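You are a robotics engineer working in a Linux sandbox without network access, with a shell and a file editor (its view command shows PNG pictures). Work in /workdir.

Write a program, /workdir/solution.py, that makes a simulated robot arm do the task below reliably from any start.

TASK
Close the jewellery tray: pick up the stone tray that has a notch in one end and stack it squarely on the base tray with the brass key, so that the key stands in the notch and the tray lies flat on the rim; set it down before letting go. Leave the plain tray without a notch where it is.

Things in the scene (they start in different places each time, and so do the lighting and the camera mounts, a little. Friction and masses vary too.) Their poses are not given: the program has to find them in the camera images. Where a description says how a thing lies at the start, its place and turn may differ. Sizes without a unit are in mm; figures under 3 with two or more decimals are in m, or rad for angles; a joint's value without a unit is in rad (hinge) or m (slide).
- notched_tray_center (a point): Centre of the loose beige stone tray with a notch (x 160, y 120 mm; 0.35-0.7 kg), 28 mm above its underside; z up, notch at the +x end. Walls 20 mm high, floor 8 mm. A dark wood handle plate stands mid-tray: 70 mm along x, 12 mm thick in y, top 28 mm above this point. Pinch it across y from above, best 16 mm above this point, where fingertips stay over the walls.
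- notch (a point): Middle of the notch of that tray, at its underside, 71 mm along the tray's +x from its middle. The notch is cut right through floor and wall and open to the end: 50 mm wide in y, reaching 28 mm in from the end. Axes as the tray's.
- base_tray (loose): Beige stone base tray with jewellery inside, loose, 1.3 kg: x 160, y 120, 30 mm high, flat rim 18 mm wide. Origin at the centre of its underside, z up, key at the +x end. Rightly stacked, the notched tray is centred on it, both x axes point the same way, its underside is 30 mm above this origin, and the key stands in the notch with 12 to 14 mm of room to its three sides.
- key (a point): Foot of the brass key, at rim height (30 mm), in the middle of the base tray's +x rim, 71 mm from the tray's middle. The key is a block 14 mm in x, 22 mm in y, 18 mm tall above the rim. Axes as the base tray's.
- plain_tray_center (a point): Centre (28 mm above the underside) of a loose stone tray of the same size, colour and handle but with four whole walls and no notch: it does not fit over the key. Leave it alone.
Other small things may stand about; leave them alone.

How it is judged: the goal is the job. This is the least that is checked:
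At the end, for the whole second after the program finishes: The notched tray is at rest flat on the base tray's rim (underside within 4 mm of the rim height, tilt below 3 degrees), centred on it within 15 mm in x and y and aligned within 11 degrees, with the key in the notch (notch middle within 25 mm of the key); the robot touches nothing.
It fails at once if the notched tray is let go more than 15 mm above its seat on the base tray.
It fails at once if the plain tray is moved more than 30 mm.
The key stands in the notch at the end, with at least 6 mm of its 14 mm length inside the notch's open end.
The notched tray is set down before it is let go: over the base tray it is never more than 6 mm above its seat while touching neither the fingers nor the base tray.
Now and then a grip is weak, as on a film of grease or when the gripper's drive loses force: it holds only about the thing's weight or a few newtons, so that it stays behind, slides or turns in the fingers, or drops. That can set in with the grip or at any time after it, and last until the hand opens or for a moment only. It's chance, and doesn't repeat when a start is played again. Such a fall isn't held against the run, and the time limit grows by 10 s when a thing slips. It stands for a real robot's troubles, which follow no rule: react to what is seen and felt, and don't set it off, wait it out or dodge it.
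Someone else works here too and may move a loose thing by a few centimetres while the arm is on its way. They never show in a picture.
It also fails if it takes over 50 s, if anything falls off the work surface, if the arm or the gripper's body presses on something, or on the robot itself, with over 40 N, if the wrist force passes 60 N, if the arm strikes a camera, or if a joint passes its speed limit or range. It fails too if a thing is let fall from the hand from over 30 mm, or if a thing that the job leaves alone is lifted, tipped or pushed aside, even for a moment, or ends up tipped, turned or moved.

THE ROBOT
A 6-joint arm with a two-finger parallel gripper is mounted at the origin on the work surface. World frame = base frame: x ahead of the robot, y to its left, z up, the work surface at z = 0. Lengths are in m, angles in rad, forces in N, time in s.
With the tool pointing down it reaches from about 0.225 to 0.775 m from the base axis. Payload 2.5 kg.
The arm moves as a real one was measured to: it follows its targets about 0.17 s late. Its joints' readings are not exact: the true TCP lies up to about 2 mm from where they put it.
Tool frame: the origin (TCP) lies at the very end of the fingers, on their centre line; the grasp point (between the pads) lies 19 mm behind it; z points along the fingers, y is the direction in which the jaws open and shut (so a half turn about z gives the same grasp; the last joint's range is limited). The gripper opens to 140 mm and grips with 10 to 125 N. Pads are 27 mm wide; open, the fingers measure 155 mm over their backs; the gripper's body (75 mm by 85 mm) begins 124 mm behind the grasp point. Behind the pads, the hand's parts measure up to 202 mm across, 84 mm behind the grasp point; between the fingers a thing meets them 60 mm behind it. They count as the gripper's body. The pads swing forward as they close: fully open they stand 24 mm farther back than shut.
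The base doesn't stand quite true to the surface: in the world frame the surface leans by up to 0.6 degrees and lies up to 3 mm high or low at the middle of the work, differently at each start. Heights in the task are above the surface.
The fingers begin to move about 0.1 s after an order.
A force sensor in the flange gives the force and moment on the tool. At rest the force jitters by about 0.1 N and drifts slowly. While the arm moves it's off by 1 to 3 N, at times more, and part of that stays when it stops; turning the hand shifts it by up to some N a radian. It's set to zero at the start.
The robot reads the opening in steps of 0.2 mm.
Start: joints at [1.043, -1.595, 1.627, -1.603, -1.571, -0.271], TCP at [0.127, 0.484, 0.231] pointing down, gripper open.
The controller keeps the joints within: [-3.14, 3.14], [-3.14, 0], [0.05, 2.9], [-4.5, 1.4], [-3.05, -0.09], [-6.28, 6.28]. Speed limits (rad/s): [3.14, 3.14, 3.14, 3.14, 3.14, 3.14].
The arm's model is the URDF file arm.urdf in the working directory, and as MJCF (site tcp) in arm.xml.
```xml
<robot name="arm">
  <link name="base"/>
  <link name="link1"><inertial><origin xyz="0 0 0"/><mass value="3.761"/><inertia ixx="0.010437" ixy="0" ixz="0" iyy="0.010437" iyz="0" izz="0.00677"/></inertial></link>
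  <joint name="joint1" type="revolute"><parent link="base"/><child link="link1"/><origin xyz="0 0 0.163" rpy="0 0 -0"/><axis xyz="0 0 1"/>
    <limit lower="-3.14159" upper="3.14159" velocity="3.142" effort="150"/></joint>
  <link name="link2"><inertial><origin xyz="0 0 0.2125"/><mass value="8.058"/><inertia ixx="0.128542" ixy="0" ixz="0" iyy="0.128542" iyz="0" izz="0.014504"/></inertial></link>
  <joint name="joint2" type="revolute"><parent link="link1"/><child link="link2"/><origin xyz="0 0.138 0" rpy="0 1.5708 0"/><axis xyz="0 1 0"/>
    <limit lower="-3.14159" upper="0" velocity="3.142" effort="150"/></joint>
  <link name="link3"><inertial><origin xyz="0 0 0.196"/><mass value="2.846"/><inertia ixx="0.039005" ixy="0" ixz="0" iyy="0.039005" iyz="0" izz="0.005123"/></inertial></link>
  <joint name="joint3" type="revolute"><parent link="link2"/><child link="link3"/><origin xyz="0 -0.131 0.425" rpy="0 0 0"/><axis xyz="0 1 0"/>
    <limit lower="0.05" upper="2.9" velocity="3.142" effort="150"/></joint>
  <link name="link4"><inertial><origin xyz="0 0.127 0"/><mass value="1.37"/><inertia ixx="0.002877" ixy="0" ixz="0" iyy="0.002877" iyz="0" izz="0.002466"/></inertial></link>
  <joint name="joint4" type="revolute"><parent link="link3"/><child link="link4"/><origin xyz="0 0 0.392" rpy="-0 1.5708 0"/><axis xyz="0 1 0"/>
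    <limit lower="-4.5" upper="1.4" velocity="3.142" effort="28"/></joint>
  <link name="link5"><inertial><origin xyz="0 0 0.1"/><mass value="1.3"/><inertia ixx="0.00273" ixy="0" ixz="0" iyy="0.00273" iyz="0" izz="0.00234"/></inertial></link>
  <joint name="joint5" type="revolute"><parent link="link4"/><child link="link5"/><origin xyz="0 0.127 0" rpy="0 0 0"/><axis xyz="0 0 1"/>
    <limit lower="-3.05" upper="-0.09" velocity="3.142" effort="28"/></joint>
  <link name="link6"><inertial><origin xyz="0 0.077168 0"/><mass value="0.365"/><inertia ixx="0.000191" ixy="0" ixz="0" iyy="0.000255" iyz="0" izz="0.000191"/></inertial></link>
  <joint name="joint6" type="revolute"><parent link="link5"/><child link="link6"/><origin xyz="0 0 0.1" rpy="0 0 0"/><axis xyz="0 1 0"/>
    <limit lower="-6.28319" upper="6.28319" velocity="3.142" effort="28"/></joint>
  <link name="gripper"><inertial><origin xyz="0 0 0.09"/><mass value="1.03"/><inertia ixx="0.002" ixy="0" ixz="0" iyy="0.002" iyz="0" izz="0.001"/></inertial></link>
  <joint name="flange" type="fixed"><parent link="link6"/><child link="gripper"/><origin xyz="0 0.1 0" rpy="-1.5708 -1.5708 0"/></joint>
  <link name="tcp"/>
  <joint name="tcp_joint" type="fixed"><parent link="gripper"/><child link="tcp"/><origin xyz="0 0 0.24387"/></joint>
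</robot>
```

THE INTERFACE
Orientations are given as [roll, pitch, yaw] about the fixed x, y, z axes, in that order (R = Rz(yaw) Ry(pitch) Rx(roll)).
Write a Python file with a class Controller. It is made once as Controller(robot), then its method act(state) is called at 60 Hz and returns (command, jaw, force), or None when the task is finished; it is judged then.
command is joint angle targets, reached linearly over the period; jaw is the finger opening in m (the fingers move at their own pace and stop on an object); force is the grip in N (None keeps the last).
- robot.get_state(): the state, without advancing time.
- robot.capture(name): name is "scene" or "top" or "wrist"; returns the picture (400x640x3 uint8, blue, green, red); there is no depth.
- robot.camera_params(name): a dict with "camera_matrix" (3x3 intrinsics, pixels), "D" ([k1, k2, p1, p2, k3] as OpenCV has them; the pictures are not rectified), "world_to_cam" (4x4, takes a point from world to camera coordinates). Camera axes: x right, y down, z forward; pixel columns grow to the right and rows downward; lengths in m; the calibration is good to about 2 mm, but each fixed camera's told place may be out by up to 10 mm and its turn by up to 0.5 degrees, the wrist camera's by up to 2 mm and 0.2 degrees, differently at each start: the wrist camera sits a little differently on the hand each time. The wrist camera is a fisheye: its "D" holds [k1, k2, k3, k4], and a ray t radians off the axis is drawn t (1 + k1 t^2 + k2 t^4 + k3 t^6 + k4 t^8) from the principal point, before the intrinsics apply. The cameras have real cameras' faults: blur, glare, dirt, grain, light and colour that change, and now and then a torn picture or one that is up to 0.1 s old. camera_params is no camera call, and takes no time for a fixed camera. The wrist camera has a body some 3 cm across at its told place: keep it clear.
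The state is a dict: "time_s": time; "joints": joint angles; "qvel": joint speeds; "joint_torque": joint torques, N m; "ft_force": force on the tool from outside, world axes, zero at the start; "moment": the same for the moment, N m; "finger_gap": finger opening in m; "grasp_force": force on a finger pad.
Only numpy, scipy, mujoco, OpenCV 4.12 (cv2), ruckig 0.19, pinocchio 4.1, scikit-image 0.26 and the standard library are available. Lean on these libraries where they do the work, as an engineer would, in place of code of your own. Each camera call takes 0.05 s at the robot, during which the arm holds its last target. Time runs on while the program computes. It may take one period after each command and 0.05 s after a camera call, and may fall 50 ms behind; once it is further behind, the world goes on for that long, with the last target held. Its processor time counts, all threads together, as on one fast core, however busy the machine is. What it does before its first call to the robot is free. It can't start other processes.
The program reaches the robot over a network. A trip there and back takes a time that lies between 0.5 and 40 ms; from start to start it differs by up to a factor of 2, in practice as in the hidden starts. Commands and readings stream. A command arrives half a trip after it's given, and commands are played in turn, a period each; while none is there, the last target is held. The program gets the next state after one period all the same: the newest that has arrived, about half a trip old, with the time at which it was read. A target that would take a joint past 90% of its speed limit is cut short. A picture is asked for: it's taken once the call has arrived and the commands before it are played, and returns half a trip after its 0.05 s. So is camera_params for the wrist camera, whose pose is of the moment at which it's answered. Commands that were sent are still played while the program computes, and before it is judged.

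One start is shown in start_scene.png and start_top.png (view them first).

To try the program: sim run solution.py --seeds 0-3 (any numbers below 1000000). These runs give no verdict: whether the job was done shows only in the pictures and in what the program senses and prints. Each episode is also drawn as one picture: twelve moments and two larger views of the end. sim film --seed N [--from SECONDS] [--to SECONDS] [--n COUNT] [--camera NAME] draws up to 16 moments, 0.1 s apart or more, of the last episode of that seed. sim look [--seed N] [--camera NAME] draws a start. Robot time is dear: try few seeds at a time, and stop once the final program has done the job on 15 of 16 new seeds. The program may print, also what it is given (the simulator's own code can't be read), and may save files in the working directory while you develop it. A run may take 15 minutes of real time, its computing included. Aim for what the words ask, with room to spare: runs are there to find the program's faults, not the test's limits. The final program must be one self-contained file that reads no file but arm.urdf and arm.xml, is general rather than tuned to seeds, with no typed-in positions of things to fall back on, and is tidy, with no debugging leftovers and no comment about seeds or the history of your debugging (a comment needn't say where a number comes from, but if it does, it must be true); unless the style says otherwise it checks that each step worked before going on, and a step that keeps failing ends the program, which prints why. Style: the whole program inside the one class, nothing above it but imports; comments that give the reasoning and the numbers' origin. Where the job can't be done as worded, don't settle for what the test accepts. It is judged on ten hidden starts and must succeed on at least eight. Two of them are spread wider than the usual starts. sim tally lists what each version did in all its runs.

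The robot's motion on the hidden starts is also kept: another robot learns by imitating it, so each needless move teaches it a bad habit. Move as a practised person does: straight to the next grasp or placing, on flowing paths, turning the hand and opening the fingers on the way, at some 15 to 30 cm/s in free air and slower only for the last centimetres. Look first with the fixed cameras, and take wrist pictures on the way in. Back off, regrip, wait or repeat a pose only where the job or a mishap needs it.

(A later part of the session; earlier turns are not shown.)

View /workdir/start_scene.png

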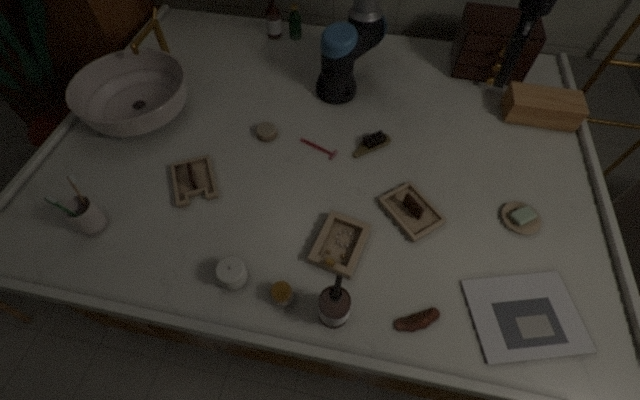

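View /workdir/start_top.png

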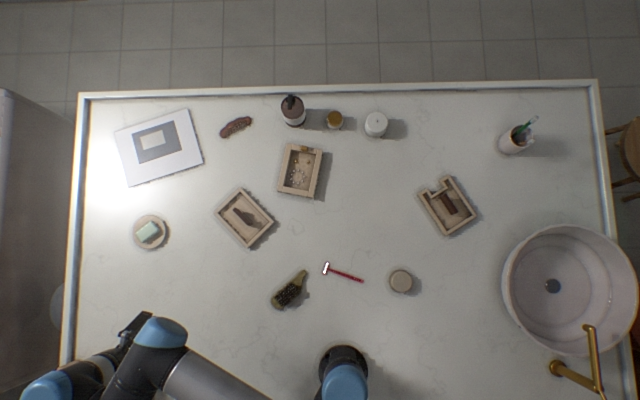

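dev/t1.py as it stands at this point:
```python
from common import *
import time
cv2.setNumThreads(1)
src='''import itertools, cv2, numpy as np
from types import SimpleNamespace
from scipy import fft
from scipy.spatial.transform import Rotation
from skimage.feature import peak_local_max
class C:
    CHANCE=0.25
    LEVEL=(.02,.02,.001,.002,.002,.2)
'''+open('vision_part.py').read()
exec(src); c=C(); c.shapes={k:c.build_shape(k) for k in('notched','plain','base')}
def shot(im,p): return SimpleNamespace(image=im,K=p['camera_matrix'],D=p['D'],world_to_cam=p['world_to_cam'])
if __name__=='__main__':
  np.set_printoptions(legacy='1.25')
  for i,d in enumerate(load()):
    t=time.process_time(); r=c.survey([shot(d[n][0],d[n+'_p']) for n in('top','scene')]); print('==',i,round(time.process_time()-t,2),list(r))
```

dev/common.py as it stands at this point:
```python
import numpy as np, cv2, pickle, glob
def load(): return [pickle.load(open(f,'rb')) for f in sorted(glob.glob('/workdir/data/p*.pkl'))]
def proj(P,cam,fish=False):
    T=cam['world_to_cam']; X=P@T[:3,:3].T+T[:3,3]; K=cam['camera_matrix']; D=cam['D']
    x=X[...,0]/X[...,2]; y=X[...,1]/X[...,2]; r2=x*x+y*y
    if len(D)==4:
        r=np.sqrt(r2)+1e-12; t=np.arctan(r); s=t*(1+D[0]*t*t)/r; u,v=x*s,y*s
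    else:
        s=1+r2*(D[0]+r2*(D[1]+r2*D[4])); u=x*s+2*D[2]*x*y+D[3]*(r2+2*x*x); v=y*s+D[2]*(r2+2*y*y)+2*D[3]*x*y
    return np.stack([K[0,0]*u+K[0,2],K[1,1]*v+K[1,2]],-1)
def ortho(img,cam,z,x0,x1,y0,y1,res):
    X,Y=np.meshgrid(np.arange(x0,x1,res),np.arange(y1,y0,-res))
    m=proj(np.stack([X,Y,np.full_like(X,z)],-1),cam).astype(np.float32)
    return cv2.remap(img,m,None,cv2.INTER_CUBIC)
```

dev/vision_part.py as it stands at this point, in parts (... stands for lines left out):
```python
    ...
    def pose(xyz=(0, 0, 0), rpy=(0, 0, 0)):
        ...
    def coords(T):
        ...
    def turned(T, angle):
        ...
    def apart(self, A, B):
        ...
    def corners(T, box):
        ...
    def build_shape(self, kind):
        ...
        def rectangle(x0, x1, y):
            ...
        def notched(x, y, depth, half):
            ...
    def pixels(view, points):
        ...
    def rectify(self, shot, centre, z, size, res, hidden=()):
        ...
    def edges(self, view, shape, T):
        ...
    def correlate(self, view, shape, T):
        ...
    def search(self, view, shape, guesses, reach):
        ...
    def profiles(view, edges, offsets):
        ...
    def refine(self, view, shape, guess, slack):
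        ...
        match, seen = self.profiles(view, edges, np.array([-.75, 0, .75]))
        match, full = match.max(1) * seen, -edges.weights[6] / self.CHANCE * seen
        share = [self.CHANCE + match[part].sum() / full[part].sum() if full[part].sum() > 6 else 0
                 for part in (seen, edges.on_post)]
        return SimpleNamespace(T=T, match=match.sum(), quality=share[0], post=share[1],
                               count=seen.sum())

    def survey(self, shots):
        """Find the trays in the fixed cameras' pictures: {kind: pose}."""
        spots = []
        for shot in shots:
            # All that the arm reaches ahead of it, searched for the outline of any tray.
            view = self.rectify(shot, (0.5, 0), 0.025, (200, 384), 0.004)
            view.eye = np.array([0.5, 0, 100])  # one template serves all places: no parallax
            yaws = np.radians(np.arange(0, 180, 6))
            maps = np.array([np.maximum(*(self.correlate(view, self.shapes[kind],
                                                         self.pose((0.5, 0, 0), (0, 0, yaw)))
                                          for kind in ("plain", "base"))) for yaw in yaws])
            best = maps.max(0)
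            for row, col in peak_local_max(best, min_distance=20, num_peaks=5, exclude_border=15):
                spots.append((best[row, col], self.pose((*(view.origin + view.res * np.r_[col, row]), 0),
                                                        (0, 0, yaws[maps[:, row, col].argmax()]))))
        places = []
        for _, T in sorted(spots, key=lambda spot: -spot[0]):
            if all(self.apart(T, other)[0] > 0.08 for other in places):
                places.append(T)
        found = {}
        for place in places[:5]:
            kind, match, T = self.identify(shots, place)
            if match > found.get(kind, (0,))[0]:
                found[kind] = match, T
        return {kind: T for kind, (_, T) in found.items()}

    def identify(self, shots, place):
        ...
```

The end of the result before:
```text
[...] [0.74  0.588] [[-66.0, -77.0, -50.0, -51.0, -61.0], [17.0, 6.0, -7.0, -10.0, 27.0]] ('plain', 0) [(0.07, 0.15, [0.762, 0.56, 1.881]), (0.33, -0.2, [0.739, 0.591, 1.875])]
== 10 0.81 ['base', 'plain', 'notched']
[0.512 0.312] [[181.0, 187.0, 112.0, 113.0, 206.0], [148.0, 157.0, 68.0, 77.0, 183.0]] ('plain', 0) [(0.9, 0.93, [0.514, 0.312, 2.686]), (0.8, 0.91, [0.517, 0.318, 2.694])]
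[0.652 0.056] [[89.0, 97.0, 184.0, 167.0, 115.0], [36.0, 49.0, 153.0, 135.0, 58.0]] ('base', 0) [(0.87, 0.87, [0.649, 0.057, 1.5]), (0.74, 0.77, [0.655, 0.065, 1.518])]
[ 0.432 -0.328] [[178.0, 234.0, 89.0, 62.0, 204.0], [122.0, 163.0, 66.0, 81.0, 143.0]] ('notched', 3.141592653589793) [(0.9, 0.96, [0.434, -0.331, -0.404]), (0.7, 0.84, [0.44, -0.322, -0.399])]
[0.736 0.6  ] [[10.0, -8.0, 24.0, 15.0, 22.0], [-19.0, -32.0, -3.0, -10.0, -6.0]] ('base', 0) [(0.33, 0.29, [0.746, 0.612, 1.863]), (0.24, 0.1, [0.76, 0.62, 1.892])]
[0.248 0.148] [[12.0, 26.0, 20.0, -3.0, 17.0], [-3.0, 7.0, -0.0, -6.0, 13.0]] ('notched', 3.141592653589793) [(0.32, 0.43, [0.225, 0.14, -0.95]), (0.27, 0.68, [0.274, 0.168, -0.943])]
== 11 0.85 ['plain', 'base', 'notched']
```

```bash
cd /workdir/dev; cat > t2.py <<'E'
from t1 import *
import mujoco
from scipy.interpolate import CubicHermiteSpline
np.set_printoptions(legacy='1.25',suppress=True,linewidth=200)
log,pics=pickle.load(open('../data/hover.pkl','rb'))
m=mujoco.MjModel.from_xml_path('../arm.xml'); d=mujoco.MjData(m)
def fk(q):
    d.qpos[:]=q; mujoco.mj_kinematics(m,d); T=np.eye(4); T[:3,:3]=d.site_xmat[0].reshape(3,3)@np.diag([1,-1,-1]); T[:3,3]=d.site_xpos[0]; return T
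p0=load()[0]; HE=p0['wrist_p']['world_to_cam']@fk(p0['state']['joints'])
for p in pics:
    if p['cam']: print('he',(np.linalg.inv(p['cam']['world_to_cam']@fk(p['b']['joints']))[:3,3]*1000).round(2))
G={'base':c.pose((.639,.072,0),(0,0,-1.037)),'notched':c.pose((.518,-.435,0),(0,0,.624))}
for i,p in enumerate(pics):
  k='base' if i<6 else 'notched'
  if 6<=i<8: continue
  out=[]
  for back in (0.05,0.025,0):
    a,b=p['a'],p['b']; sp=CubicHermiteSpline([a['time_s'],b['time_s']],[a['joints'],b['joints']],[a['qvel'],b['qvel']])
    H=fk(sp(b['time_s']-back)); s=shot(p['im'],p0['wrist_p']); s.world_to_cam=HE@np.linalg.inv(H); g=b['finger_gap']/2
    hid=[c.corners(H,x) for x in (((-.05,.02),(-g-.035,g+.035),(.06,.14)),((-.014,.014),(g,g+.01),(0,.065)),((-.014,.014),(-g-.01,-g),(0,.065)))]
    t=time.process_time(); sh=c.shapes[k]
    v=c.rectify(s,G[k][:3,3],sh.rim,(120,120),.003,hid); sc,T=c.search(v,sh,[c.turned(G[k],x) for x in np.radians(np.arange(-20,21,5))],.06); t1=time.process_time()
    v=c.rectify(s,T[:3,3],sh.rim,(180,180),.00125,hid); f=c.refine(v,sh,T,(.02,.02,.01,.005,.005,.2)); t2=time.process_time()
    out.append((c.coords(f.T)[[0,1,2,5]]*1000).round(1))
  print(i,k,*out,round(f.quality,2),round(f.post,2),f.count,round(t1-t,3),round(t2-t1,3),'v',round(np.linalg.norm(fk(a['joints'])[:3,3]-fk(b['joints'])[:3,3])/(b['time_s']-a['time_s']),2))
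E
OMP_NUM_THREADS=1 python3 t2.py
```

```text
he [ 71.83 -24.11 224.2 ]
he [ 71.81 -24.11 224.15]
he [ 71.84 -24.12 224.17]
he [ 71.81 -24.12 224.21]
he [ 71.82 -24.11 224.17]
0 base [  642.8    59.7    -0.1 -1045.6] [  642.8    59.7    -0.1 -1045.9] [  642.8    59.7    -0.1 -1045.6] 0.82 0.92 193 0.027 0.022 v 0.0
1 base [  643.4    59.5     0.6 -1042. ] [  643.4    59.5     0.6 -1041.8] [  643.4    59.5     0.6 -1041.4] 0.81 0 167 0.026 0.024 v 0.0
2 base [  643.3    59.3     0.4 -1042.3] [  643.3    59.1     0.3 -1042.9] [  643.2    58.8     0.6 -1042.5] 0.81 0 168 0.026 0.024 v 0.01
3 base [  643.5    59.3     0.3 -1040.7] [  643.1    57.9     0.2 -1041.6] [  642.7    56.3     0.6 -1042.1] 0.81 0 174 0.026 0.023 v 0.06
4 base [  643.4    58.     -1.4 -1037.7] [  642.5    54.8    -1.2 -1038.3] [  641.7    51.5    -0.8 -1039. ] 0.83 0 163 0.027 0.022 v 0.13
5 base [  643.2    57.1    -2.6 -1036.4] [  642.1    52.1    -2.1 -1036.2] [  641.     46.9    -1.3 -1035.4] 0.81 0.91 225 0.027 0.022 v 0.21
8 notched [ 518. -435.    0.  624.] [ 518.  -435.     0.   362.2] [ 518.  -435.     0.   274.9] 0 0 0 0.028 0.025 v 0.3
9 notched [ 518.  -435.     0.   973.1] [ 518. -435.    0.  624.] [ 518.  -435.     0.   885.8] 0 0 0 0.026 0.024 v 0.26
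10 notched [ 521.8 -453.2    0.5  621. ] [ 517.9 -457.2    0.1  581.7] [ 520.4 -463.9    0.3  632.7] 0.71 0 30 0.017 0.015 v 0.21
11 notched [ 522.8 -452.6   -2.8  605.3] [ 522.  -455.7   -2.6  605.4] [ 521.3 -458.8   -2.   608.2] 0.8 0 175 0.018 0.016 v 0.13
12 notched [ 523.2 -451.7   -1.9  606.4] [ 522.8 -453.1   -1.3  606.7] [ 522.5 -454.4   -1.6  607.3] 0.79 0.55 234 0.017 0.016 v 0.06
13 notched [ 523.4 -451.    -2.2  606.8] [ 523.3 -451.3   -1.8  607.7] [ 523.3 -451.5   -1.7  607.1] 0.82 0.62 202 0.017 0.015 v 0.01
14 notched [ 523.4 -451.2   -1.9  608. ] [ 523.4 -451.2   -1.9  608.5] [ 523.4 -451.2   -2.   608.2] 0.83 0.67 204 0.018 0.014 v 0.0
15 notched [ 523.4 -451.1   -2.   606.5] [ 523.3 -451.2   -2.   602. ] [ 523.1 -451.3   -2.5  595.1] 0.82 0.63 204 0.011 0.009 v 0.01
16 notched [ 523.2 -450.8   -1.8  599.6] [ 522.6 -451.1   -2.7  574. ] [ 521.9 -451.4   -3.8  548. ] 0.83 0.62 208 0.011 0.01 v 0.04
17 notched [ 523.3 -450.2   -1.6  593. ] [ 522.2 -450.9   -3.   554.9] [ 521.3 -451.3   -4.9  515.6] 0.81 0.6 225 0.012 0.01 v 0.07
18 notched [ 524.  -449.4   -0.4  606.6] [ 523.1 -449.9   -1.7  562.4] [ 522.1 -450.3   -3.2  526.1] 0.8 0.6 233 0.012 0.01 v 0.07
19 notched [ 524.2 -449.3    0.3  600.1] [ 523.7 -449.7   -0.7  576.8] [ 523.3 -449.9   -1.3  551.4] 0.81 0.68 237 0.011 0.01 v 0.04
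20 notched [ 524.7 -449.3   -0.5  608.4] [ 524.6 -449.4   -0.6  603.5] [ 524.4 -449.5   -0.9  600.4] 0.83 0.78 239 0.012 0.01 v 0.01
21 notched [ 524.8 -449.2   -0.6  610.3] [ 524.8 -449.2   -0.7  610.2] [ 524.8 -449.2   -0.7  610.6] 0.84 0.86 241 0.011 0.01 v 0.0
22 notched [ 524.8 -449.3   -0.4  611.2] [ 524.8 -449.3   -0.4  610.8] [ 524.8 -449.3   -0.4  610.7] 0.83 0.87 259 0.012 0.01 v 0.0
```

```bash
cd /workdir; cat > dev/head.py <<'E'
import itertools
from collections import deque
from types import SimpleNamespace

import cv2
import mujoco
import numpy as np
import ruckig
from scipy import fft
from scipy.interpolate import CubicHermiteSpline
from scipy.spatial.transform import Rotation
from skimage.feature import peak_local_max


class Controller:
    """Stacks the notched tray on the base tray.

    The fixed cameras tell the three trays apart and place them to within 2 cm; the wrist
    camera, on the way in, to about 1 mm. All of it is done by matching the trays' known edges.
    The handle is always taken with the notch on the wrist camera's side of the hand: the held
    tray hides the base, and only so can the key be watched through the notch while it goes down.

    Poses are 4x4 matrices. The "hand" frame is the TCP frame turned half about x, so that z is
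    up and x points to the camera's side, as the held tray's axes do. Steps are generators that
    yield once per control period.
    """

    PERIOD = 1 / 60
    PINCH = 0.025       # fingertips over the underside: 28 + 16 (advised pinch) - 19 (grasp point)
    SEAT = 0.030        # height of the base's rim
    OPENING = 0.042     # the 12 mm handle and 15 mm a side; keeps the hand slim among the clutter
    GRIP = 40.0         # N, several times the heaviest tray's 7 N
    TRAVEL = 0.20       # empty hand's height, over the tallest thing near the trays (a dispenser)
    LOW_CARRY = 0.09    # underside: clears key (48) and handles (56) even after a 30 mm slide
    SPEED = 0.28        # m/s in free air
    CHANCE = 0.25       # an edge point counts for a pose only if it matches better than this
    GOOD = 0.55         # mean match of a real tray is 0.65 to 0.9, of other things below 0.4
    # How far a guessed pose may be out (m, rad), for a thing known to lie level, or not.
    LEVEL = (0.02, 0.02, 0.004, 0.002, 0.002, 0.1)
    FREE = (0.02, 0.02, 0.03, 0.3, 0.3, 0.2)

    class Mishap(Exception):
        """The tray is not where it should be and not held: it has to be picked up again."""

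    class Failure(Exception):
        """A step keeps failing, and the program ends."""

    def __init__(self, robot):
        cv2.setNumThreads(1)
        self.model = mujoco.MjModel.from_xml_path("arm.xml")
        self.data = mujoco.MjData(self.model)
        self.shapes = {kind: self.build_shape(kind) for kind in ("notched", "plain", "base")}
        self.robot = robot
        self.state = robot.get_state()
        self.q, self.jaw = np.array(self.state["joints"]), self.state["finger_gap"]
        self.cameras = {name: robot.camera_params(name) for name in ("top", "scene", "wrist")}
        # Asked once, at rest; from here on the wrist camera's pose follows from the joints.
        self.hand_to_cam = self.cameras["wrist"]["world_to_cam"] @ self.hand()
        # Height is planned apart from the rest, so that rising, crossing and sinking overlap.
        # Limits are gentle, for a heavy thing pinched by its handle: (x, y, roll, pitch, yaw), z.
        start = self.coords(self.hand())
        self.across = self.planner(start[[0, 1, 3, 4, 5]], [0.7, 0.7, 2, 2, 3.5])
        self.upward = self.planner(start[2:3], [0.9])
        self.upward_forces = deque(maxlen=45)
        self.grip = None    # the tray's pose in the hand frame while it is held
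        self.script = self.run()

    def act(self, state):
        self.state = state
        self.upward_forces.append(state["ft_force"][2])
        try:
            if state["time_s"] > 48:
                raise self.Failure("the 50 s are nearly over")
            next(self.script)
        except self.Failure as reason:
            print("Giving up:", reason)
            return None
        except StopIteration:
            return None
        return self.q, self.jaw, self.GRIP

    # ------------------------------------------------------------------- the job

    def run(self):
        self.first_look()
        for attempt in range(5):
            try:
                if attempt:
                    yield from self.find_tray_again()
                if not attempt or not self.is_stacked():
                    yield from self.pick()
                    yield from self.lift()
                    yield from self.place()
                yield from self.withdraw()
                return
            except self.Mishap as reason:
                print(f"{self.state['time_s']:.1f} s: {reason}")
        raise self.Failure("the tray is not stacked after five tries")

    def first_look(self):
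        for _ in range(4):
            found = self.survey()
            if "notched" in found and "base" in found:
                self.tray, self.base = (self.item(kind, found[kind].T) for kind in ("notched", "base"))
                self.clutter = self.find_clutter(found)
                return
        raise self.Failure(f"the fixed cameras show only these trays: {list(found)}")

    def pick(self):
        """Go to the handle, opening and turning on the way, and pinch it."""
        def aim():
            return self.tray.T @ self.pose((0, 0, self.PINCH))

        self.jaw = self.OPENING
        cruise = max(self.TRAVEL if self.apart(self.hand(), aim())[0] > 0.1 else 0, self.hand()[2, 3])
        # The gate leaves 15 mm between the fingertips and the handle's top, 31 mm over the pinch.
        outcome = yield from self.approach(self.tray, aim, min(cruise, self.hand()[2, 3] + .1), gate=0.046)
        if outcome != "arrived":
            raise self.Mishap(f"reaching for the handle: {outcome}")
        self.jaw = 0.0
        yield
        # The fingers need 0.25 s to close: time to see whether the base has been moved.
        self.check_base_from_afar()
        deadline = self.state["time_s"] + 0.6
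        while self.state["grasp_force"] < 0.6 * self.GRIP or self.state["finger_gap"] > 0.016:
            if self.state["time_s"] > deadline:
                raise self.Mishap(f"no firm grip: {self.state['grasp_force']:.0f} N "
                                  f"at {self.state['finger_gap'] * 1000:.0f} mm")
            yield
        self.grip = np.linalg.inv(self.hand()) @ self.tray.T
        self.check_held()

    def lift(self):
        """Rise until the tray is clear of its neighbours' rims; the carry takes over under way."""
        start = self.hand()[2, 3]
        goal = self.target()
        goal[2] = max(self.carry_height(self.seat()), start + 0.05)
        while self.hand()[2, 3] < start + 0.025:
            self.check_held()
            yield from self.step(goal, 0.2)

    def place(self):
        """Carry the tray over the base and lower it until it rests there."""
        def aim():
            return self.seat() @ np.linalg.inv(self.grip)

        self.base.sure = False
        for _ in range(4):
            # The gate leaves 12 mm between the underside and the top of the 18 mm key.
            outcome = yield from self.approach(self.base, aim, self.carry_height(self.seat()), gate=0.03)
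            if outcome != "out of sight":
                yield from self.settle(0.1)
                self.look(self.base)
                if self.is_stacked():
                    return
                outcome += ", but the tray is not seated"
            print(f"{self.state['time_s']:.1f} s: setting down: {outcome}")
            yield from self.find_base_again()
        raise self.Failure("the tray cannot be seated on the base")

    def withdraw(self):
        """Let go, rise clear, and see that the tray has stayed in its seat."""
        yield from self.release()
        goal = self.target()
        goal[2] = max(goal[2], self.seat()[2, 3] + 0.11)
        yield from self.move(goal)
        for _ in range(3):
            self.look(self.tray, self.base)
            if self.is_stacked():
                return
            yield
        raise self.Mishap("the tray does not lie in its seat")

    def release(self):
        self.jaw, self.grip = self.OPENING, None
        deadline = self.state["time_s"] + 1
        while self.state["finger_gap"] < 0.022:
            if self.state["time_s"] > deadline:
                raise self.Failure("the fingers do not open")
            yield from self.step(self.target(), 0.2)

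    def seat(self):
        """The pose that the tray is to have."""
        return self.base.T @ self.pose((0, 0, self.SEAT))

    def is_stacked(self):
        """Whether the last picture has the tray flat in its seat, to half the key's 12 mm of room."""
        error = self.coords(np.linalg.inv(self.seat()) @ self.tray.T)
        # Heights are known to some 4 mm; a tray caught on the key is 18 mm high or 7 degrees off.
        return (self.tray.misses == 0 and self.base.misses == 0
                and (abs(error) < [0.006, 0.006, 0.009, 0.06, 0.06, 0.07]).all())

    def check_held(self):
        # The handle is 12 mm thick: fingers that close much further have lost it.
        if self.state["finger_gap"] < 0.007:
            self.tray.T = self.hand() @ self.grip
            raise self.Mishap("the tray has left the fingers")

    def carry_height(self, destination):
        """Hand height for a carry: low, so that a slip does no harm, unless things stand in the way."""
        start, end = self.coords(self.hand() @ self.grip), self.coords(destination)
        end[5] = self.nearest_yaw(end)
        swept = np.zeros(len(self.clutter), bool)
        for c in np.linspace(start, end, 20):
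            T = self.pose(c[:3], (0, 0, c[5]))
            # The tray's half sizes and 20 mm for the fixed camera's error.
            swept |= (abs((self.clutter - T[:2, 3]) @ T[:2, :2]) < [0.10, 0.08]).all(1)
        underside = self.TRAVEL - self.PINCH if swept.sum() > 8 else self.LOW_CARRY
        return self.base.T[2, 3] + underside + self.PINCH

    def find_tray_again(self):
        """After a mishap: open, rise, and find the tray however it has come to lie."""
        yield from self.release()
        goal = self.target()
        goal[2] = max(goal[2], 0.15)
        while self.hand()[2, 3] < 0.10:
            yield from self.step(goal, 0.2)
        for _ in range(3):
            # From 30 mm behind its middle the fingers hide little of the tray.
            goal[:2] = self.tray.T[:2, 3] - 0.03 * self.hand()[:2, 0]
            goal[3:5] = 0
            yield from self.move(goal)
            if self.look_widely(self.tray):
                self.look(self.tray, self.base)
                return
            goal[2] = 0.25
            found = self.survey()
            if "notched" in found:
                self.tray.T = found["notched"].T
        raise self.Failure("the notched tray cannot be found")

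    def find_base_again(self):
        """Draw the held tray back by 70 mm, which uncovers the base's key end, and look."""
        for _ in range(3):
            aside = self.seat() @ self.pose((-0.07, 0, 0))
            height = self.carry_height(aside)
            while self.hand()[2, 3] < height - 0.04:
                self.check_held()
                yield from self.step(np.r_[self.target()[:2], height, self.target()[3:]], 0.2)
            goal = self.coords(aside @ np.linalg.inv(self.grip))
            goal[2], goal[5] = height, self.nearest_yaw(goal)
            yield from self.move(goal)
            if self.look_widely(self.base):
                return
            found = self.survey()
            if "base" in found:
                self.base.T = found["base"].T
        raise self.Failure("the base tray cannot be found")

    # -------------------------------------------------------------------- motion

    def hand(self, joints=None):
        """The hand's pose for these joint angles, by default the measured ones."""
        self.data.qpos[:] = self.state["joints"] if joints is None else joints
        mujoco.mj_kinematics(self.model, self.data)
        site, T = self.data.site("tcp"), np.eye(4)
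        T[:3, :3], T[:3, 3] = site.xmat.reshape(3, 3) * [1, -1, -1], site.xpos
        return T

    def planner(self, position, acceleration):
        n = len(position)
        wish = ruckig.InputParameter(n)
        wish.current_position = position
        wish.max_acceleration, wish.max_jerk = acceleration, 10 * np.array(acceleration)
        wish.synchronization = ruckig.Synchronization.Phase     # straight lines
        return ruckig.Ruckig(n, self.PERIOD), wish, ruckig.OutputParameter(n)

    def target(self):
        """The commanded hand pose as (x, y, z, roll, pitch, yaw)."""
        return np.insert(self.across[1].current_position, 2, self.upward[1].current_position)

    def nearest_yaw(self, goal):
        """The goal's yaw, give or take whole turns: the shortest turn that the last joint allows."""
        now = self.target()
        yaws = goal[5] + 2 * np.pi * np.arange(-2, 3)
        # With the tool pointing down, the last joint makes up the first one's swing less the turn.
        swing = np.arctan2(goal[1], goal[0]) - np.arctan2(now[1], now[0])
        yaws = yaws[abs(self.q[5] + swing - (yaws - now[5])) < 5.9]
        return yaws[abs(yaws - now[5]).argmin()]

    def step(self, goal, climb):
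        """One period toward a goal (x, y, z, roll, pitch, yaw), at most at this vertical speed."""
        wish = self.across[1]
        if not np.allclose(wish.target_position, np.delete(goal, 2), rtol=0, atol=1e-6):
            # The planner limits each axis; scaled so, the speed along the line is SPEED.
            way = abs(goal[:2] - self.target()[:2]) + 1e-6
            wish.max_velocity = [self.SPEED * way.max() / np.linalg.norm(way)] * 2 + [0.6, 0.6, 1.5]
            wish.target_position = np.delete(goal, 2)
        self.upward[1].target_position, self.upward[1].max_velocity = goal[2:3], [climb]
        for generator, wish, result in self.across, self.upward:
            generator.update(wish, result)
            result.pass_to_input(wish)
        target = self.target()
        T, jacobian = self.pose(target[:3], target[3:]), np.zeros((6, 6))
        for _ in range(2):  # Newton's method, from the last period's solution
            now = self.hand(self.q)
            mujoco.mj_comPos(self.model, self.data)
            mujoco.mj_jacSite(self.model, self.data, jacobian[:3], jacobian[3:], self.model.site("tcp").id)
            turn = Rotation.from_matrix(T[:3, :3] @ now[:3, :3].T).as_rotvec()
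            self.q = self.q + np.linalg.solve(jacobian, np.r_[T[:3, 3] - now[:3, 3], turn])
        low, high = self.model.jnt_range.T
        if (self.q < low).any() or (self.q > high).any():
            raise self.Failure("the goal is out of the arm's reach")
        yield

    def move(self, goal):
        """Go to a goal and wait until the arm, which follows late, has all but caught up."""
        while abs(self.target() - goal).max() > 1e-4 or np.linalg.norm(self.hand()[:3, 3] - goal[:3]) > 0.005:
            if self.grip is not None:
                self.check_held()
            yield from self.step(goal, 0.2)

    def settle(self, seconds):
        for _ in range(round(seconds / self.PERIOD)):
            yield

    def stop_sinking(self):
        """Take the target back to where the hand is: it runs 0.17 s ahead and would press on."""
        wish = self.upward[1]
        wish.current_position = [self.hand()[2, 3]]
        wish.current_velocity = wish.current_acceleration = [0.0]
        yield from self.step(self.target(), 0.2)

    def approach(self, item, aim, cruise, gate):
        """Fly down a funnel to the hand pose aim(), watching the item that it depends on.

        The hand sinks as it closes in, but passes the gate (a height over the aim) only when it
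        is in line and two pictures agree. Holding the tray, it goes on down until it feels the
        base. Returns "arrived", "touched" or "out of sight".
        """
        holding = self.grip is not None
        last_look, waiting = -1.0, 0
        while True:
            if holding:
                self.check_held()
            now, goal = self.target(), self.coords(aim())
            goal[5] = self.nearest_yaw(goal)
            distance = np.linalg.norm(goal[:2] - now[:2])
            # Turns count by what they move the tray's ends, 80 mm out.
            off = distance + 0.08 * np.linalg.norm(goal[3:] - now[3:])
            height, above = now[2] - goal[2], self.hand()[2, 3] - goal[2]
            climb = 0.2
            if item.sure and off < (0.004 if height > gate - 0.01 else 0.008):
                if holding:
                    # Slow down to 20 mm/s for the last 6 mm, as the seat's height is uncertain.
                    climb = min(0.2, 0.02 + 4.5 * max(height - 0.006, 0))
                    goal[2] -= 0.012
                if self.hand()[2, 3] - goal[2] < 0.003:
                    return "arrived"
            else:
                goal[2] = min(max(cruise, goal[2] + gate), goal[2] + gate + off)
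                if height < gate - 0.012:   # between handle and walls, or beside the key: up first
                    goal[[0, 1, 3, 4, 5]] = now[[0, 1, 3, 4, 5]]
            # Motion alone shifts the force by up to 3 N.
            forces = list(self.upward_forces)
            if above < gate and np.mean(forces[-2:]) - np.median(forces) > (4.5 if above < 0.012 else 8):
                yield from self.stop_sinking()
                return "touched"
            yield from self.step(goal, climb)
            # Each picture halts the targets for a moment, so they are taken only when of use:
            # with the item near, and not in the last centimetres, where touch has to be quick.
            pause = 0.35 if off > 0.05 else 0.2 if item.sure else 0.12
            if distance < 0.16 and (above > gate - 0.008 or not item.sure) \
                    and self.state["time_s"] > last_look + pause:
                self.look(item)
                last_look = self.state["time_s"]
                waiting = waiting + 1 if off < 0.01 and not item.sure else 0
                if waiting > 6 or waiting > 2 and item.misses > 2:
                    return "out of sight"

    # ------------------------------------------------------------------ tracking

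    def item(self, kind, T):
        """A tray being followed: sure once two wrist pictures in a row agree on its pose."""
        return SimpleNamespace(shape=self.shapes[kind], T=T, slack=self.LEVEL, last=None,
                               sure=False, misses=0)

    def shoot(self, name):
        camera, before = self.cameras[name], self.robot.get_state()
        shot = SimpleNamespace(image=self.robot.capture(name), K=camera["camera_matrix"],
                               D=camera["D"], world_to_cam=camera["world_to_cam"], hidden=[])
        self.state = after = self.robot.get_state()
        if name == "wrist":
            # Fits of a still tray from the moving arm agree best for a picture taken 55 ms
            # before the first state that follows it.
            path = CubicHermiteSpline(*([s[key] for s in (before, after)]
                                        for key in ("time_s", "joints", "qvel")))
            shot.hand = self.hand(path(after["time_s"] - 0.055))
            shot.world_to_cam = self.hand_to_cam @ np.linalg.inv(shot.hand)
            shot.speed = (self.apart(self.hand(before["joints"]), self.hand())[0]
                          / (after["time_s"] - before["time_s"]))
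            # Boxes round the two pads and their linkage, sized from wrist pictures.
            y = after["finger_gap"] / 2
            shot.hidden = [self.corners(shot.hand, box) for box in (
                ((-0.014, 0.014), (y, y + 0.01), (0, 0.065)),
                ((-0.014, 0.014), (-y - 0.01, -y), (0, 0.065)),
                ((-0.05, 0.02), (-y - 0.035, y + 0.035), (0.06, 0.14)))]
        return shot

    def wrist_shot(self):
        """A wrist picture; a held tray is measured in it, since it may have slid or swung."""
        shot = self.shoot("wrist")
        if self.grip is not None:
            shape, T = self.tray.shape, shot.hand @ self.grip
            view = self.rectify(shot, T[:3, 3], T[2, 3] + shape.rim, (180, 180), 0.00125, shot.hidden)
            fit = max((self.refine(view, shape, self.pose((0, 0, -slid)) @ T, self.FREE)
                       for slid in (0, 0.015)), key=lambda fit: fit.match)
            # Tilt is measured to about a degree: a smaller change is noise, not worth following.
            if abs(self.coords(np.linalg.inv(T) @ fit.T)[3:5]).max() < 0.03:
                T[:3, 3] = fit.T[:3, 3]
                fit = self.refine(view, shape, T, self.LEVEL)
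            self.tray.misses += 1
            if fit.quality > self.GOOD:
                self.grip, self.tray.misses = np.linalg.inv(shot.hand) @ fit.T, 0
            self.tray.T = shot.hand @ self.grip
        return shot

    def hiding(self, item, shot):
        """What hides an item in a wrist picture: the fingers and, for the base, the notched tray."""
        if item is self.tray:
            return shot.hidden
        return shot.hidden + [self.corners(self.tray.T, box) for box in (
            ((-0.08, 0.052), (-0.06, 0.06), (0, 0.02)), ((0.052, 0.08), (0.025, 0.06), (0, 0.02)),
            ((0.052, 0.08), (-0.06, -0.025), (0, 0.02)), self.tray.shape.post)]

    def fit(self, item, shot, guess, turns, reach, slack):
        """Search a wrist picture round a guess, then refine; None if the item is not there."""
        hidden, z = self.hiding(item, shot), guess[2, 3] + item.shape.rim
        size = fft.next_fast_len(int(2 * (0.115 + reach) / 0.003), real=True)
        view = self.rectify(shot, guess[:3, 3], z, (size, size), 0.003, hidden)
        _, T = self.search(view, item.shape, [self.turned(guess, turn) for turn in turns], reach)
        view = self.rectify(shot, T[:3, 3], z, (180, 180), 0.00125, hidden)
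        fit = self.refine(view, item.shape, T, slack)
        # A few edges could be any tray's: it takes a good part of the outline, or the key.
        enough = fit.count > 80 or item is self.base and fit.post > self.GOOD and fit.count > 20
        return fit if fit.quality > self.GOOD and enough else None

    def look(self, *items):
        """Update items from one wrist picture, allowing for a shove of up to 6 cm and 20 degrees."""
        shot = self.wrist_shot()
        for item in items:
            fit = self.fit(item, shot, item.T, np.radians(np.arange(-20, 21, 5)), 0.06, item.slack)
            if fit is None:
                item.misses += 1
                item.sure &= item.misses < 2
                continue
            agree = item.last is not None and np.less(self.apart(fit.T, item.last), (0.004, 0.04)).all()
            item.last, item.misses = fit.T, 0
            # One torn or late picture must not upset a settled pose.
            if agree or not item.sure:
                item.T = fit.T
                # At 6 cm/s even a picture that is 0.1 s old is out by only 6 mm.
                item.sure = agree and (item.sure or shot.speed < 0.06)

    def look_widely(self, item):
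        """Find a lost item in a wrist picture: either way round and, the tray, however it lies."""
        shot = self.wrist_shot()
        x, y, z, _, _, yaw = self.coords(item.T)
        if item is self.base:
            lies = [(z, 0, 0, self.LEVEL)]
            turns = np.radians(np.arange(0, 360, 6))
        else:
            # Flat on the counter, flat on the base, or leaning on the base's edge.
            z = self.base.T[2, 3]
            lies = [(z, 0, 0, self.FREE), (z + self.SEAT, 0, 0, self.FREE)]
            lies += [(z + 0.022, 0.28 * np.cos(a), 0.28 * np.sin(a), self.FREE)
                     for a in np.radians(np.arange(0, 360, 45))]
            turns = np.radians(np.arange(-36, 37, 6))
        fits = [self.fit(item, shot, self.pose((x, y, z), (roll, pitch, yaw)), turns, 0.09, slack)
                for z, roll, pitch, slack in lies]
        fits = [fit for fit in fits if fit is not None]
        if fits:
            item.T = item.last = max(fits, key=lambda fit: fit.match).T
            item.sure, item.misses, item.slack = False, 0, lies[0][3]
        return bool(fits)

    def check_base_from_afar(self):
        """Follow the base if the scene camera, which the arm hides least, has seen it move."""
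        shot, shape, before = self.shoot("scene"), self.base.shape, self.base_in_scene
        if before is None:
            return
        view = self.rectify(shot, before[:3, 3], 0.025, (144, 144), 0.0025)
        _, T = self.search(view, shape, [self.turned(before, a) for a in np.radians(np.arange(-20, 21, 5))], 0.07)
        fit = self.refine(view, shape, T, self.LEVEL)
        # Only the change is used, in which the camera's own error cancels.
        if fit.quality > self.GOOD and self.base.last is None:
            self.base.T = self.turned(self.base.T, self.coords(np.linalg.inv(before) @ fit.T)[5])
            self.base.T[:2, 3] += fit.T[:2, 3] - before[:2, 3]
            self.base_in_scene = fit.T

E
python3 - <<'E'
s=open('/workdir/dev/vision_part.py').read()
s=s[:s.index('    def survey')]
s+='''    def survey(self):
        """Find the trays with both fixed cameras: {kind: what identify() says of it}."""
        shots = [self.shoot("top"), self.shoot("scene")]
        yaws, spots = np.radians(np.arange(0, 180, 7.5)), []
        for shot in shots:
            # All that the arm reaches ahead of it is searched for the outline of any tray.
            view = self.rectify(shot, (0.5, 0), 0.025, (200, 384), 0.004)
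            view.eye = np.array([0.5, 0, 100])  # one template serves all places: no parallax
            maps = np.array([[self.correlate(view, self.shapes[kind], self.pose((0.5, 0, 0), (0, 0, yaw)))
                              for yaw in yaws] for kind in ("plain", "base")]).max(0)
            best = maps.max(0)
            for row, col in peak_local_max(best, min_distance=20, num_peaks=4, exclude_border=15):
                x, y = view.origin + view.res * np.r_[col, row]
                spots.append((best[row, col], self.pose((x, y, 0), (0, 0, yaws[maps[:, row, col].argmax()]))))
        tried, found = [], {}
        for _, place in sorted(spots, key=lambda spot: -spot[0]):
            if len(found) < 3 and all(self.apart(place, other)[0] > 0.08 for other in tried):
                tried.append(place)
                tray = self.identify(shots, place)
                if tray and (tray.kind not in found or tray.match > found[tray.kind].match):
                    found[tray.kind] = tray
        return found

    def identify(self, shots, place):
        """Which tray lies near a place, and which way round; None if it is something else."""
        options = [("notched", 0), ("notched", np.pi), ("base", 0), ("base", np.pi), ("plain", 0)]
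        # Each camera is matched on its own, as their told poses can disagree by 2 to 3 cm.
        views = [self.rectify(shot, place[:3, 3], 0.025, (128, 128), 0.0025) for shot in shots]
        results = []
        for kind, flip in options:
            shape, guesses = self.shapes[kind], [self.turned(place, flip + a) for a in (-0.06, 0, 0.06)]
            fits = [self.refine(view, shape, self.search(view, shape, guesses, 0.04)[1], self.LEVEL)
                    for view in views]
            results.append(SimpleNamespace(kind=kind, fits=fits, shots=shots,
                                           match=sum(fit.match for fit in fits)))
        tray = max(results, key=lambda result: result.match)
        good = [fit.T for fit in tray.fits if fit.quality > self.GOOD]
        if not good:
            return None
        # The mean of the cameras halves their errors; the trays stand on the counter.
        tray.T = good[0].copy()
        tray.T[:3, 3] = *np.mean([T[:2, 3] for T in good], axis=0), 0
        return tray

    def find_clutter(self, found):
        """Points (x, y) on the edges of whatever else stands on the counter."""
        camera = np.argmax([min(tray.fits[i].quality for tray in found.values()) for i in (0, 1)])
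        # The trays are left out, with 30 mm round them for their shadows.
        trays = [self.corners(tray.fits[camera].T, ((-0.11, 0.11), (-0.09, 0.09), (0, 0.03)))
                 for tray in found.values()]
        base = found["base"]
        view = self.rectify(base.shots[camera], (0.5, 0), 0.0, (200, 384), 0.004, trays)
        rows, cols = np.nonzero(np.hypot(*view.features[:2]) > 0.8)
        return view.origin + view.res * np.c_[cols, rows] + base.T[:2, 3] - base.fits[camera].T[:2, 3]
'''
h=open('/workdir/dev/head.py').read()
h=h.replace("""                self.clutter = self.find_clutter(found)
""","""                self.clutter = self.find_clutter(found)
                in_scene = found["base"].fits[1]
                self.base_in_scene = in_scene.T if in_scene.quality > self.GOOD else None
""")
open('/workdir/solution.py','w').write(h+s)
E
cat > dev/t3.py <<'E'
from common import *
import sys,os,time; sys.path.insert(0,'/workdir'); os.chdir('/workdir')
from solution import Controller
class R:
    def __init__(s,d): s.d=d
    def get_state(s): return s.d['state']
    def capture(s,n): return s.d[n][1]
    def camera_params(s,n): return s.d[n+'_p']
ims=[]
for d in load():
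    c=Controller(R(d)); t=time.process_time(); c.first_look(); t=time.process_time()-t
    c.grip=np.linalg.inv(c.hand())@c.tray.T
    print(round(t,2),c.coords(c.tray.T).round(3),c.coords(c.base.T).round(3),c.carry_height(c.seat()))
    o=ortho(d['top'][0],d['top_p'],0.0,0.1,0.9,-0.7,0.6,0.002)
    for x,y in c.clutter: cv2.circle(o,(int((x-.1)/.002),int((.6-y)/.002)),1,(0,0,255),-1)
    ims.append(o)
cv2.imwrite(f'/workdir/pics/h.png',np.vstack([np.hstack(ims[i:i+4]) for i in(0,4,8)]))
E
cd dev; OMP_NUM_THREADS=1 python3 t3.py
```

View /workdir/pics/h.png

```text
0.82 [ 0.527 -0.439  0.    -0.     0.     0.622] [ 0.647  0.066  0.     0.    -0.    -1.037] 0.2
0.61 [ 0.615 -0.289  0.     0.     0.    -2.162] [ 0.592  0.014  0.     0.    -0.     1.299] 0.2
0.69 [ 0.529 -0.182  0.     0.     0.    -3.078] [ 5.410e-01 -1.000e-03  0.000e+00  0.000e+00 -0.000e+00 -1.578e+00] 0.11499999999999999
0.82 [ 0.536 -0.204  0.     0.    -0.    -0.905] [ 0.631  0.016  0.     0.    -0.     1.705] 0.2
0.75 [ 0.601 -0.312  0.     0.     0.    -2.249] [ 0.652  0.066  0.    -0.    -0.    -2.271] 0.2
0.71 [0.443 0.214 0.    0.    0.    0.461] [ 0.599 -0.04   0.    -0.    -0.     2.906] 0.11499999999999999
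0.59 [0.67  0.216 0.    0.    0.    1.859] [ 0.504  0.053  0.    -0.     0.    -0.391] 0.2
0.62 [ 0.477 -0.368  0.     0.     0.     2.72 ] [ 0.573  0.117  0.    -0.     0.     0.746] 0.11499999999999999
0.64 [ 0.483  0.266  0.    -0.     0.    -0.148] [ 0.606 -0.01   0.    -0.     0.    -0.119] 0.11499999999999999
0.64 [ 0.466  0.459  0.    -0.     0.    -1.471] [ 0.544 -0.041  0.     0.    -0.     0.996] 0.11499999999999999
0.62 [ 0.415  0.436  0.    -0.    -0.    -2.135] [ 0.502  0.094  0.    -0.     0.     0.957] 0.11499999999999999
0.6 [ 0.437 -0.327  0.    -0.    -0.    -0.403] [0.652 0.061 0.    0.    0.    1.501] 0.2
```

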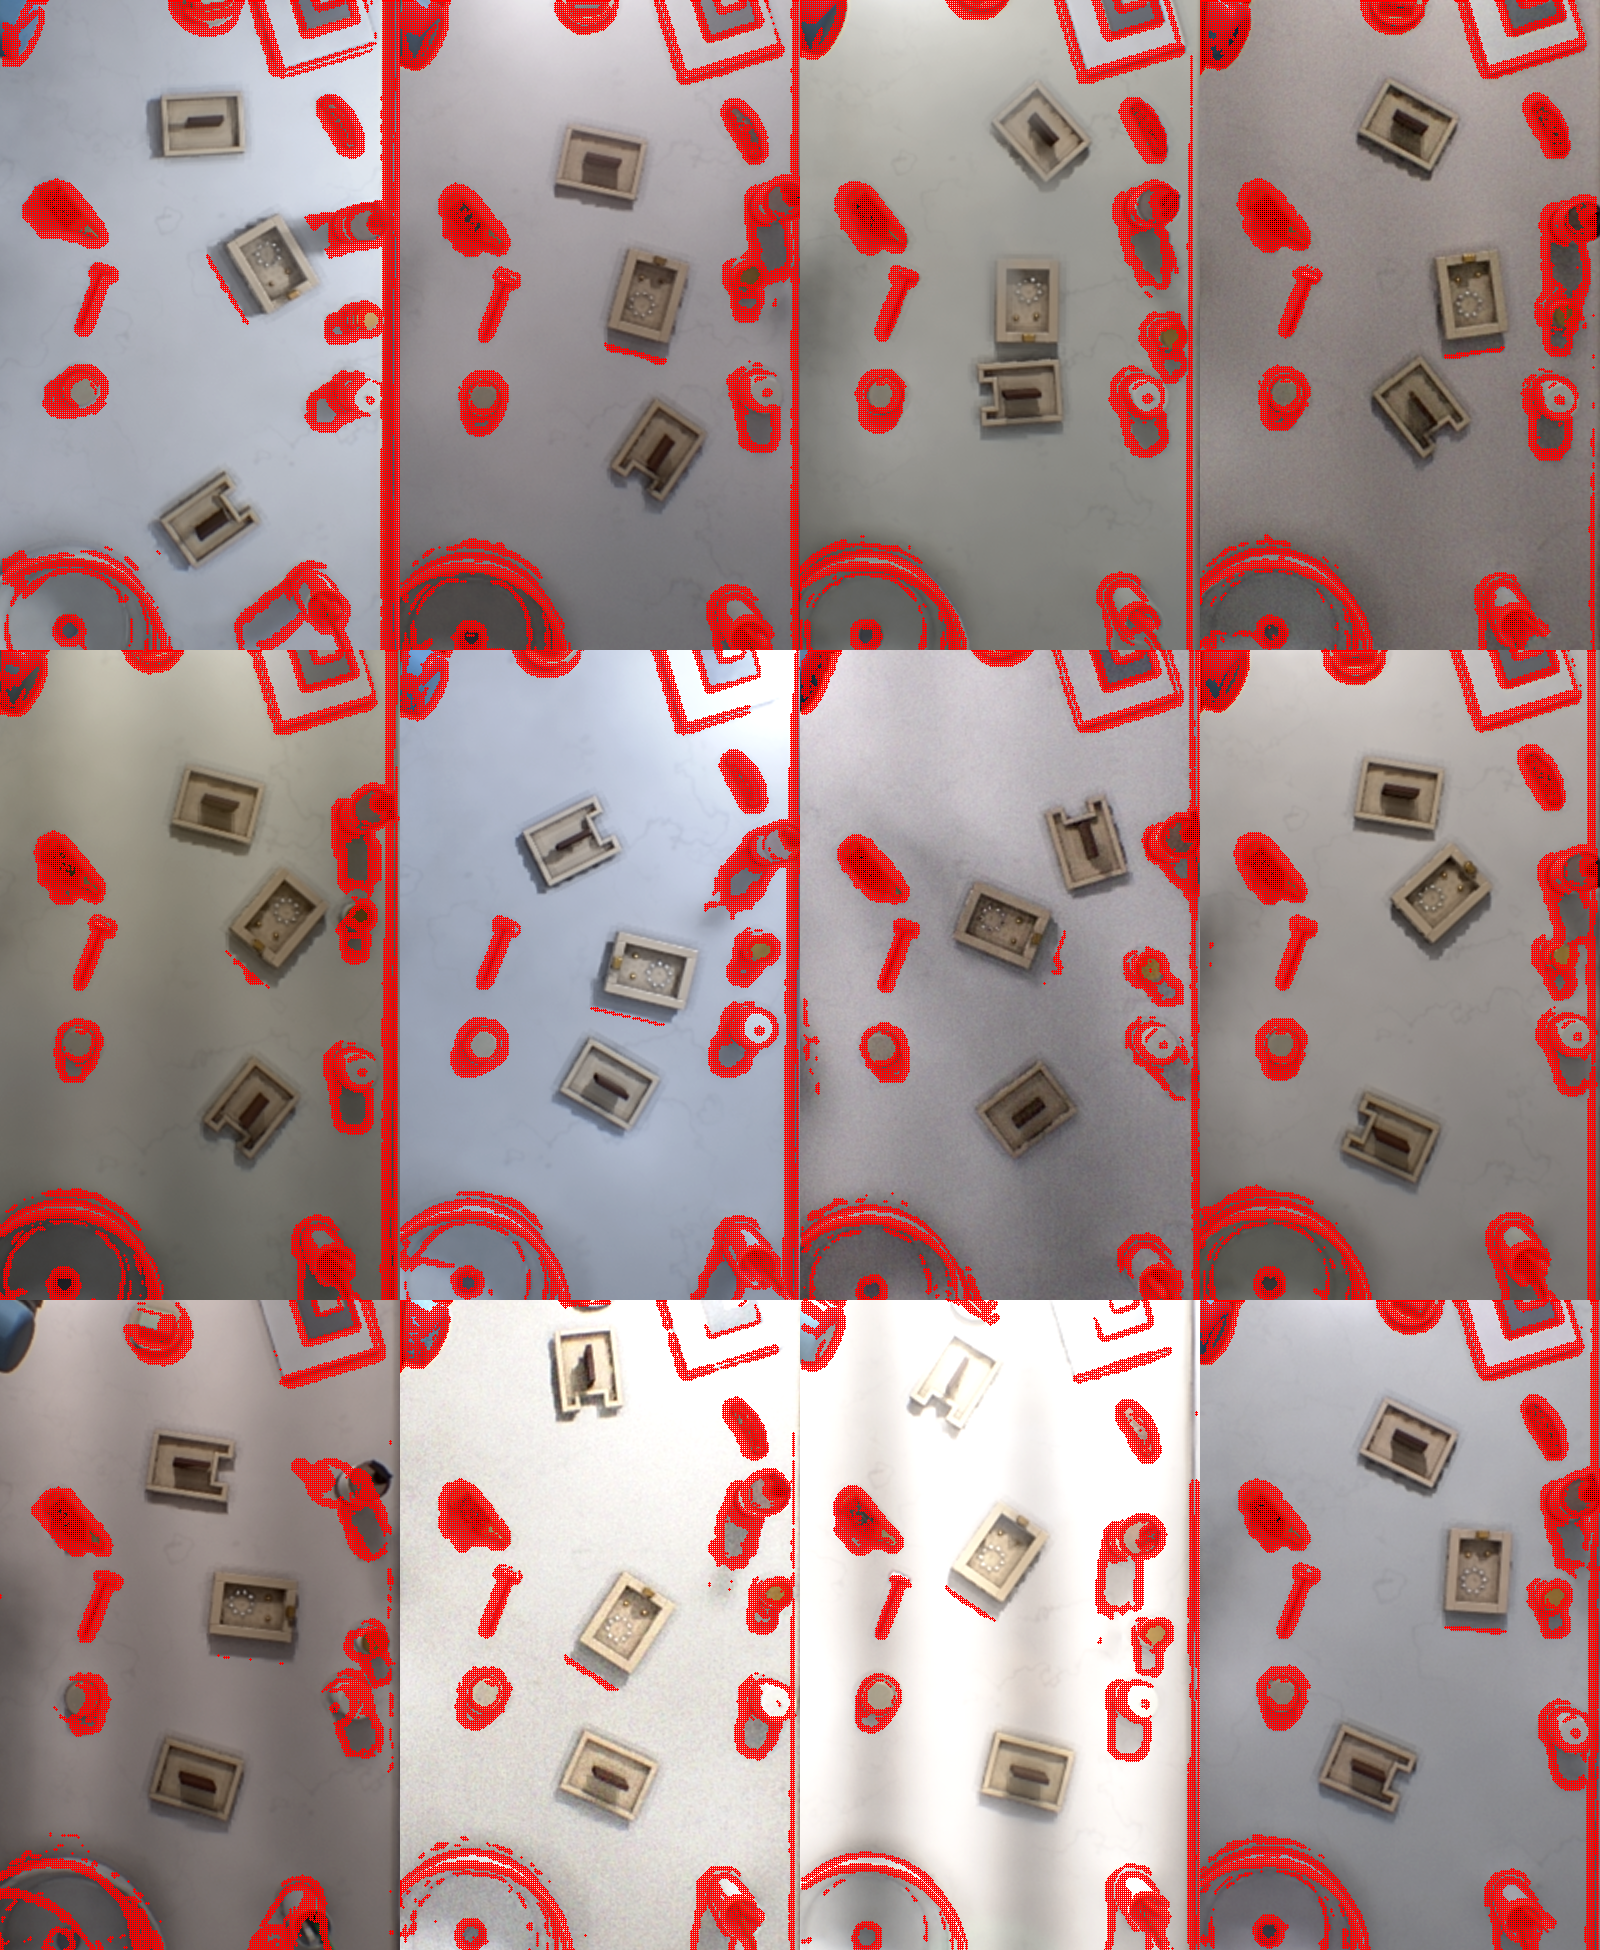

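```bash
cd /workdir; python3 - <<'E'
s=open('solution.py').read()
def rep(a,b):
    global s
    assert s.count(a)==1,a
    s=s.replace(a,b)
rep("with 30 mm round them","with 40 mm round them")
rep("((-0.11, 0.11), (-0.09, 0.09), (0, 0.03))","((-0.12, 0.12), (-0.10, 0.10), (0, 0.03))")
rep("""        while self.hand()[2, 3] < start + 0.025:""","""        while self.hand()[2, 3] < max(start + 0.025, goal[2] - 0.065):""")
rep("""        last_look, waiting = -1.0, 0
""","""        # A high carry is over things that stand close by, so its funnel is steep.
        slope = 4 if holding and cruise - aim()[2, 3] > 0.1 else 1
        last_look, waiting = -1.0, 0
""")
rep("goal[2] + gate + off)","goal[2] + gate + slope * off)")
open('solution.py','w').write(s)
E
cat > dev/tri.py <<'E'
from common import *
log,pics=pickle.load(open('../data/hover.pkl','rb')); P=[p for p in pics if p['cam']]
from scipy.optimize import least_squares
for a,b in (((838,105),(938,118)),((780,30),(840,3))):
  print(least_squares(lambda X:np.r_[proj(X,P[0]['cam'])-np.array(a)/1.5,proj(X,P[1]['cam'])-np.array(b)/1.5],[.8,.15,.1]).x)
E
cd dev; python3 tri.py; OMP_NUM_THREADS=1 python3 t3.py | awk '{print $NF}' | xargs
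cat > wrap.py <<'E'

_C=Controller
import pickle,time,os
class Controller(_C):
    def __init__(s,r):
        s.L=[]; s.S=[]; s.ev=[]
        super().__init__(r)
    def shoot(s,n):
        sh=super().shoot(n); sh.t=s.state['time_s']; sh.name=n; s.S.append(sh); sh.fits=[]; return sh
    def fit(s,item,shot,*a):
        s.cand=None; f=super().fit(item,shot,*a); g=s.lastfit
        shot.fits.append(('base' if item is s.base else 'tray',g,f is not None)); shot.grip=s.grip; shot.trayT=s.tray.T
        return f
    def refine(s,*a):
        s.lastfit=super().refine(*a); return s.lastfit
    def first_look(s):
        super().first_look(); s.first=(s.tray.T.copy(),s.base.T.copy()); s.tag='%03d_%03d'%(s.tray.T[0,3]*1000,abs(s.tray.T[1,3])*1000)
    def act(s,st):
        s.inject(st)
        r=super().act(st)
        if r is not None: r=s.tamper(r)
        s.L.append(dict(st,hand=s.coords(s.hand(st['joints'])),target=s.target(),jaw=s.jaw,held=s.grip is not None))
        if r is None:
            e=s.coords(np.linalg.inv(s.seat())@s.tray.T)
            mv=[(s.coords(b.T)-s.coords(a))[[0,1,5]] for a,b in zip(s.first,(s.tray,s.base))]
            print(s.tag,'err mm/mrad',(e*1000).round(1),'pics',len(s.S),'zmax held',round(max([l['hand'][2] for l in s.L if l['held']]+[0]),3),'base-first',(mv[1]*1000).round(0))
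            pickle.dump((s.L,s.S,s.first),open('data/r_%s.pkl'%s.tag,'wb'))
        return r
    def inject(s,st): pass
    def tamper(s,r): return r
E
cat > show.py <<'E'
from common import *
import sys
from scipy.spatial.transform import Rotation as Ro
np.set_printoptions(suppress=True,linewidth=200,precision=1)
L,S,first=pickle.load(open('/workdir/data/r_%s.pkl'%sys.argv[1],'rb'))
co=lambda T:np.r_[T[:3,3],Ro.from_matrix(T[:3,:3]).as_euler('xyz')]*1000
print('first',co(first[0]),co(first[1]))
ims=[]
for s in S:
    if s.name!='wrist': print('%.2f'%s.t,s.name); continue
    print('%.2f'%s.t,'v%.2f'%s.speed,'hand',co(s.hand)[[0,1,2,5]],'grip',None if getattr(s,'grip',None) is None else co(s.grip))
    for k,f,ok in s.fits: print('        ',k,ok,co(f.T),'q%.2f p%.2f n%d'%(f.quality,f.post,f.count))
    im=cv2.convertScaleAbs(s.image,alpha=130/np.median(s.image)); cv2.putText(im,'%.2f'%s.t,(5,25),0,.8,(0,0,255),2); ims.append(cv2.resize(im,(480,300),interpolation=cv2.INTER_AREA))
while len(ims)%4: ims.append(ims[0]*0)
cv2.imwrite('/workdir/pics/h.png',np.vstack([np.hstack(ims[i:i+4]) for i in range(0,len(ims),4)]))
if len(sys.argv)>2:
    a,b,n=map(float,sys.argv[2:5]); 
    for i,l in enumerate(L):
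        if a<=l['time_s']<=b and i%n==0 and i:
            v=np.linalg.norm(l['hand'][:3]-L[i-1]['hand'][:3])/max(l['time_s']-L[i-1]['time_s'],1e-3)
            print('%.2f'%l['time_s'],l['hand'][[0,1,2,5]]*1000,'tz %.1f v %.3f'%(l['target'][2]*1000,v),l['ft_force'],'gap %.1f gf %.1f'%(l['finger_gap']*1000,l['grasp_force']))
E
cd ..; cat solution.py dev/wrap.py > dev/logged.py; sim run dev/logged.py --seeds 1
```

```text
[0.80528915 0.12464617 0.17145606]
[0.80698309 0.16551848 0.13167314]
0.11499999999999999 0.11499999999999999 0.11499999999999999 0.11499999999999999 0.2 0.11499999999999999 0.11499999999999999 0.11499999999999999 0.11499999999999999 0.11499999999999999 0.11499999999999999 0.11499999999999999
seed 1: ran (13.0 s, 0.42 s of it while the program computed)
  peaks (forces smoothed over 0.04 s; joint_speed as a share of its limit): {'wrist_N': 6.06, 'joint_speed': 0.42}
  printed:
    527_439 err mm/mrad [-0.2 -0.   3.6  0.2 -0.  10.4] pics 20 zmax held 0.115 base-first [-2. -6.  6.]
seed 1 drawn, picture: /workdir/pics/film_14_1.png
1 run
```

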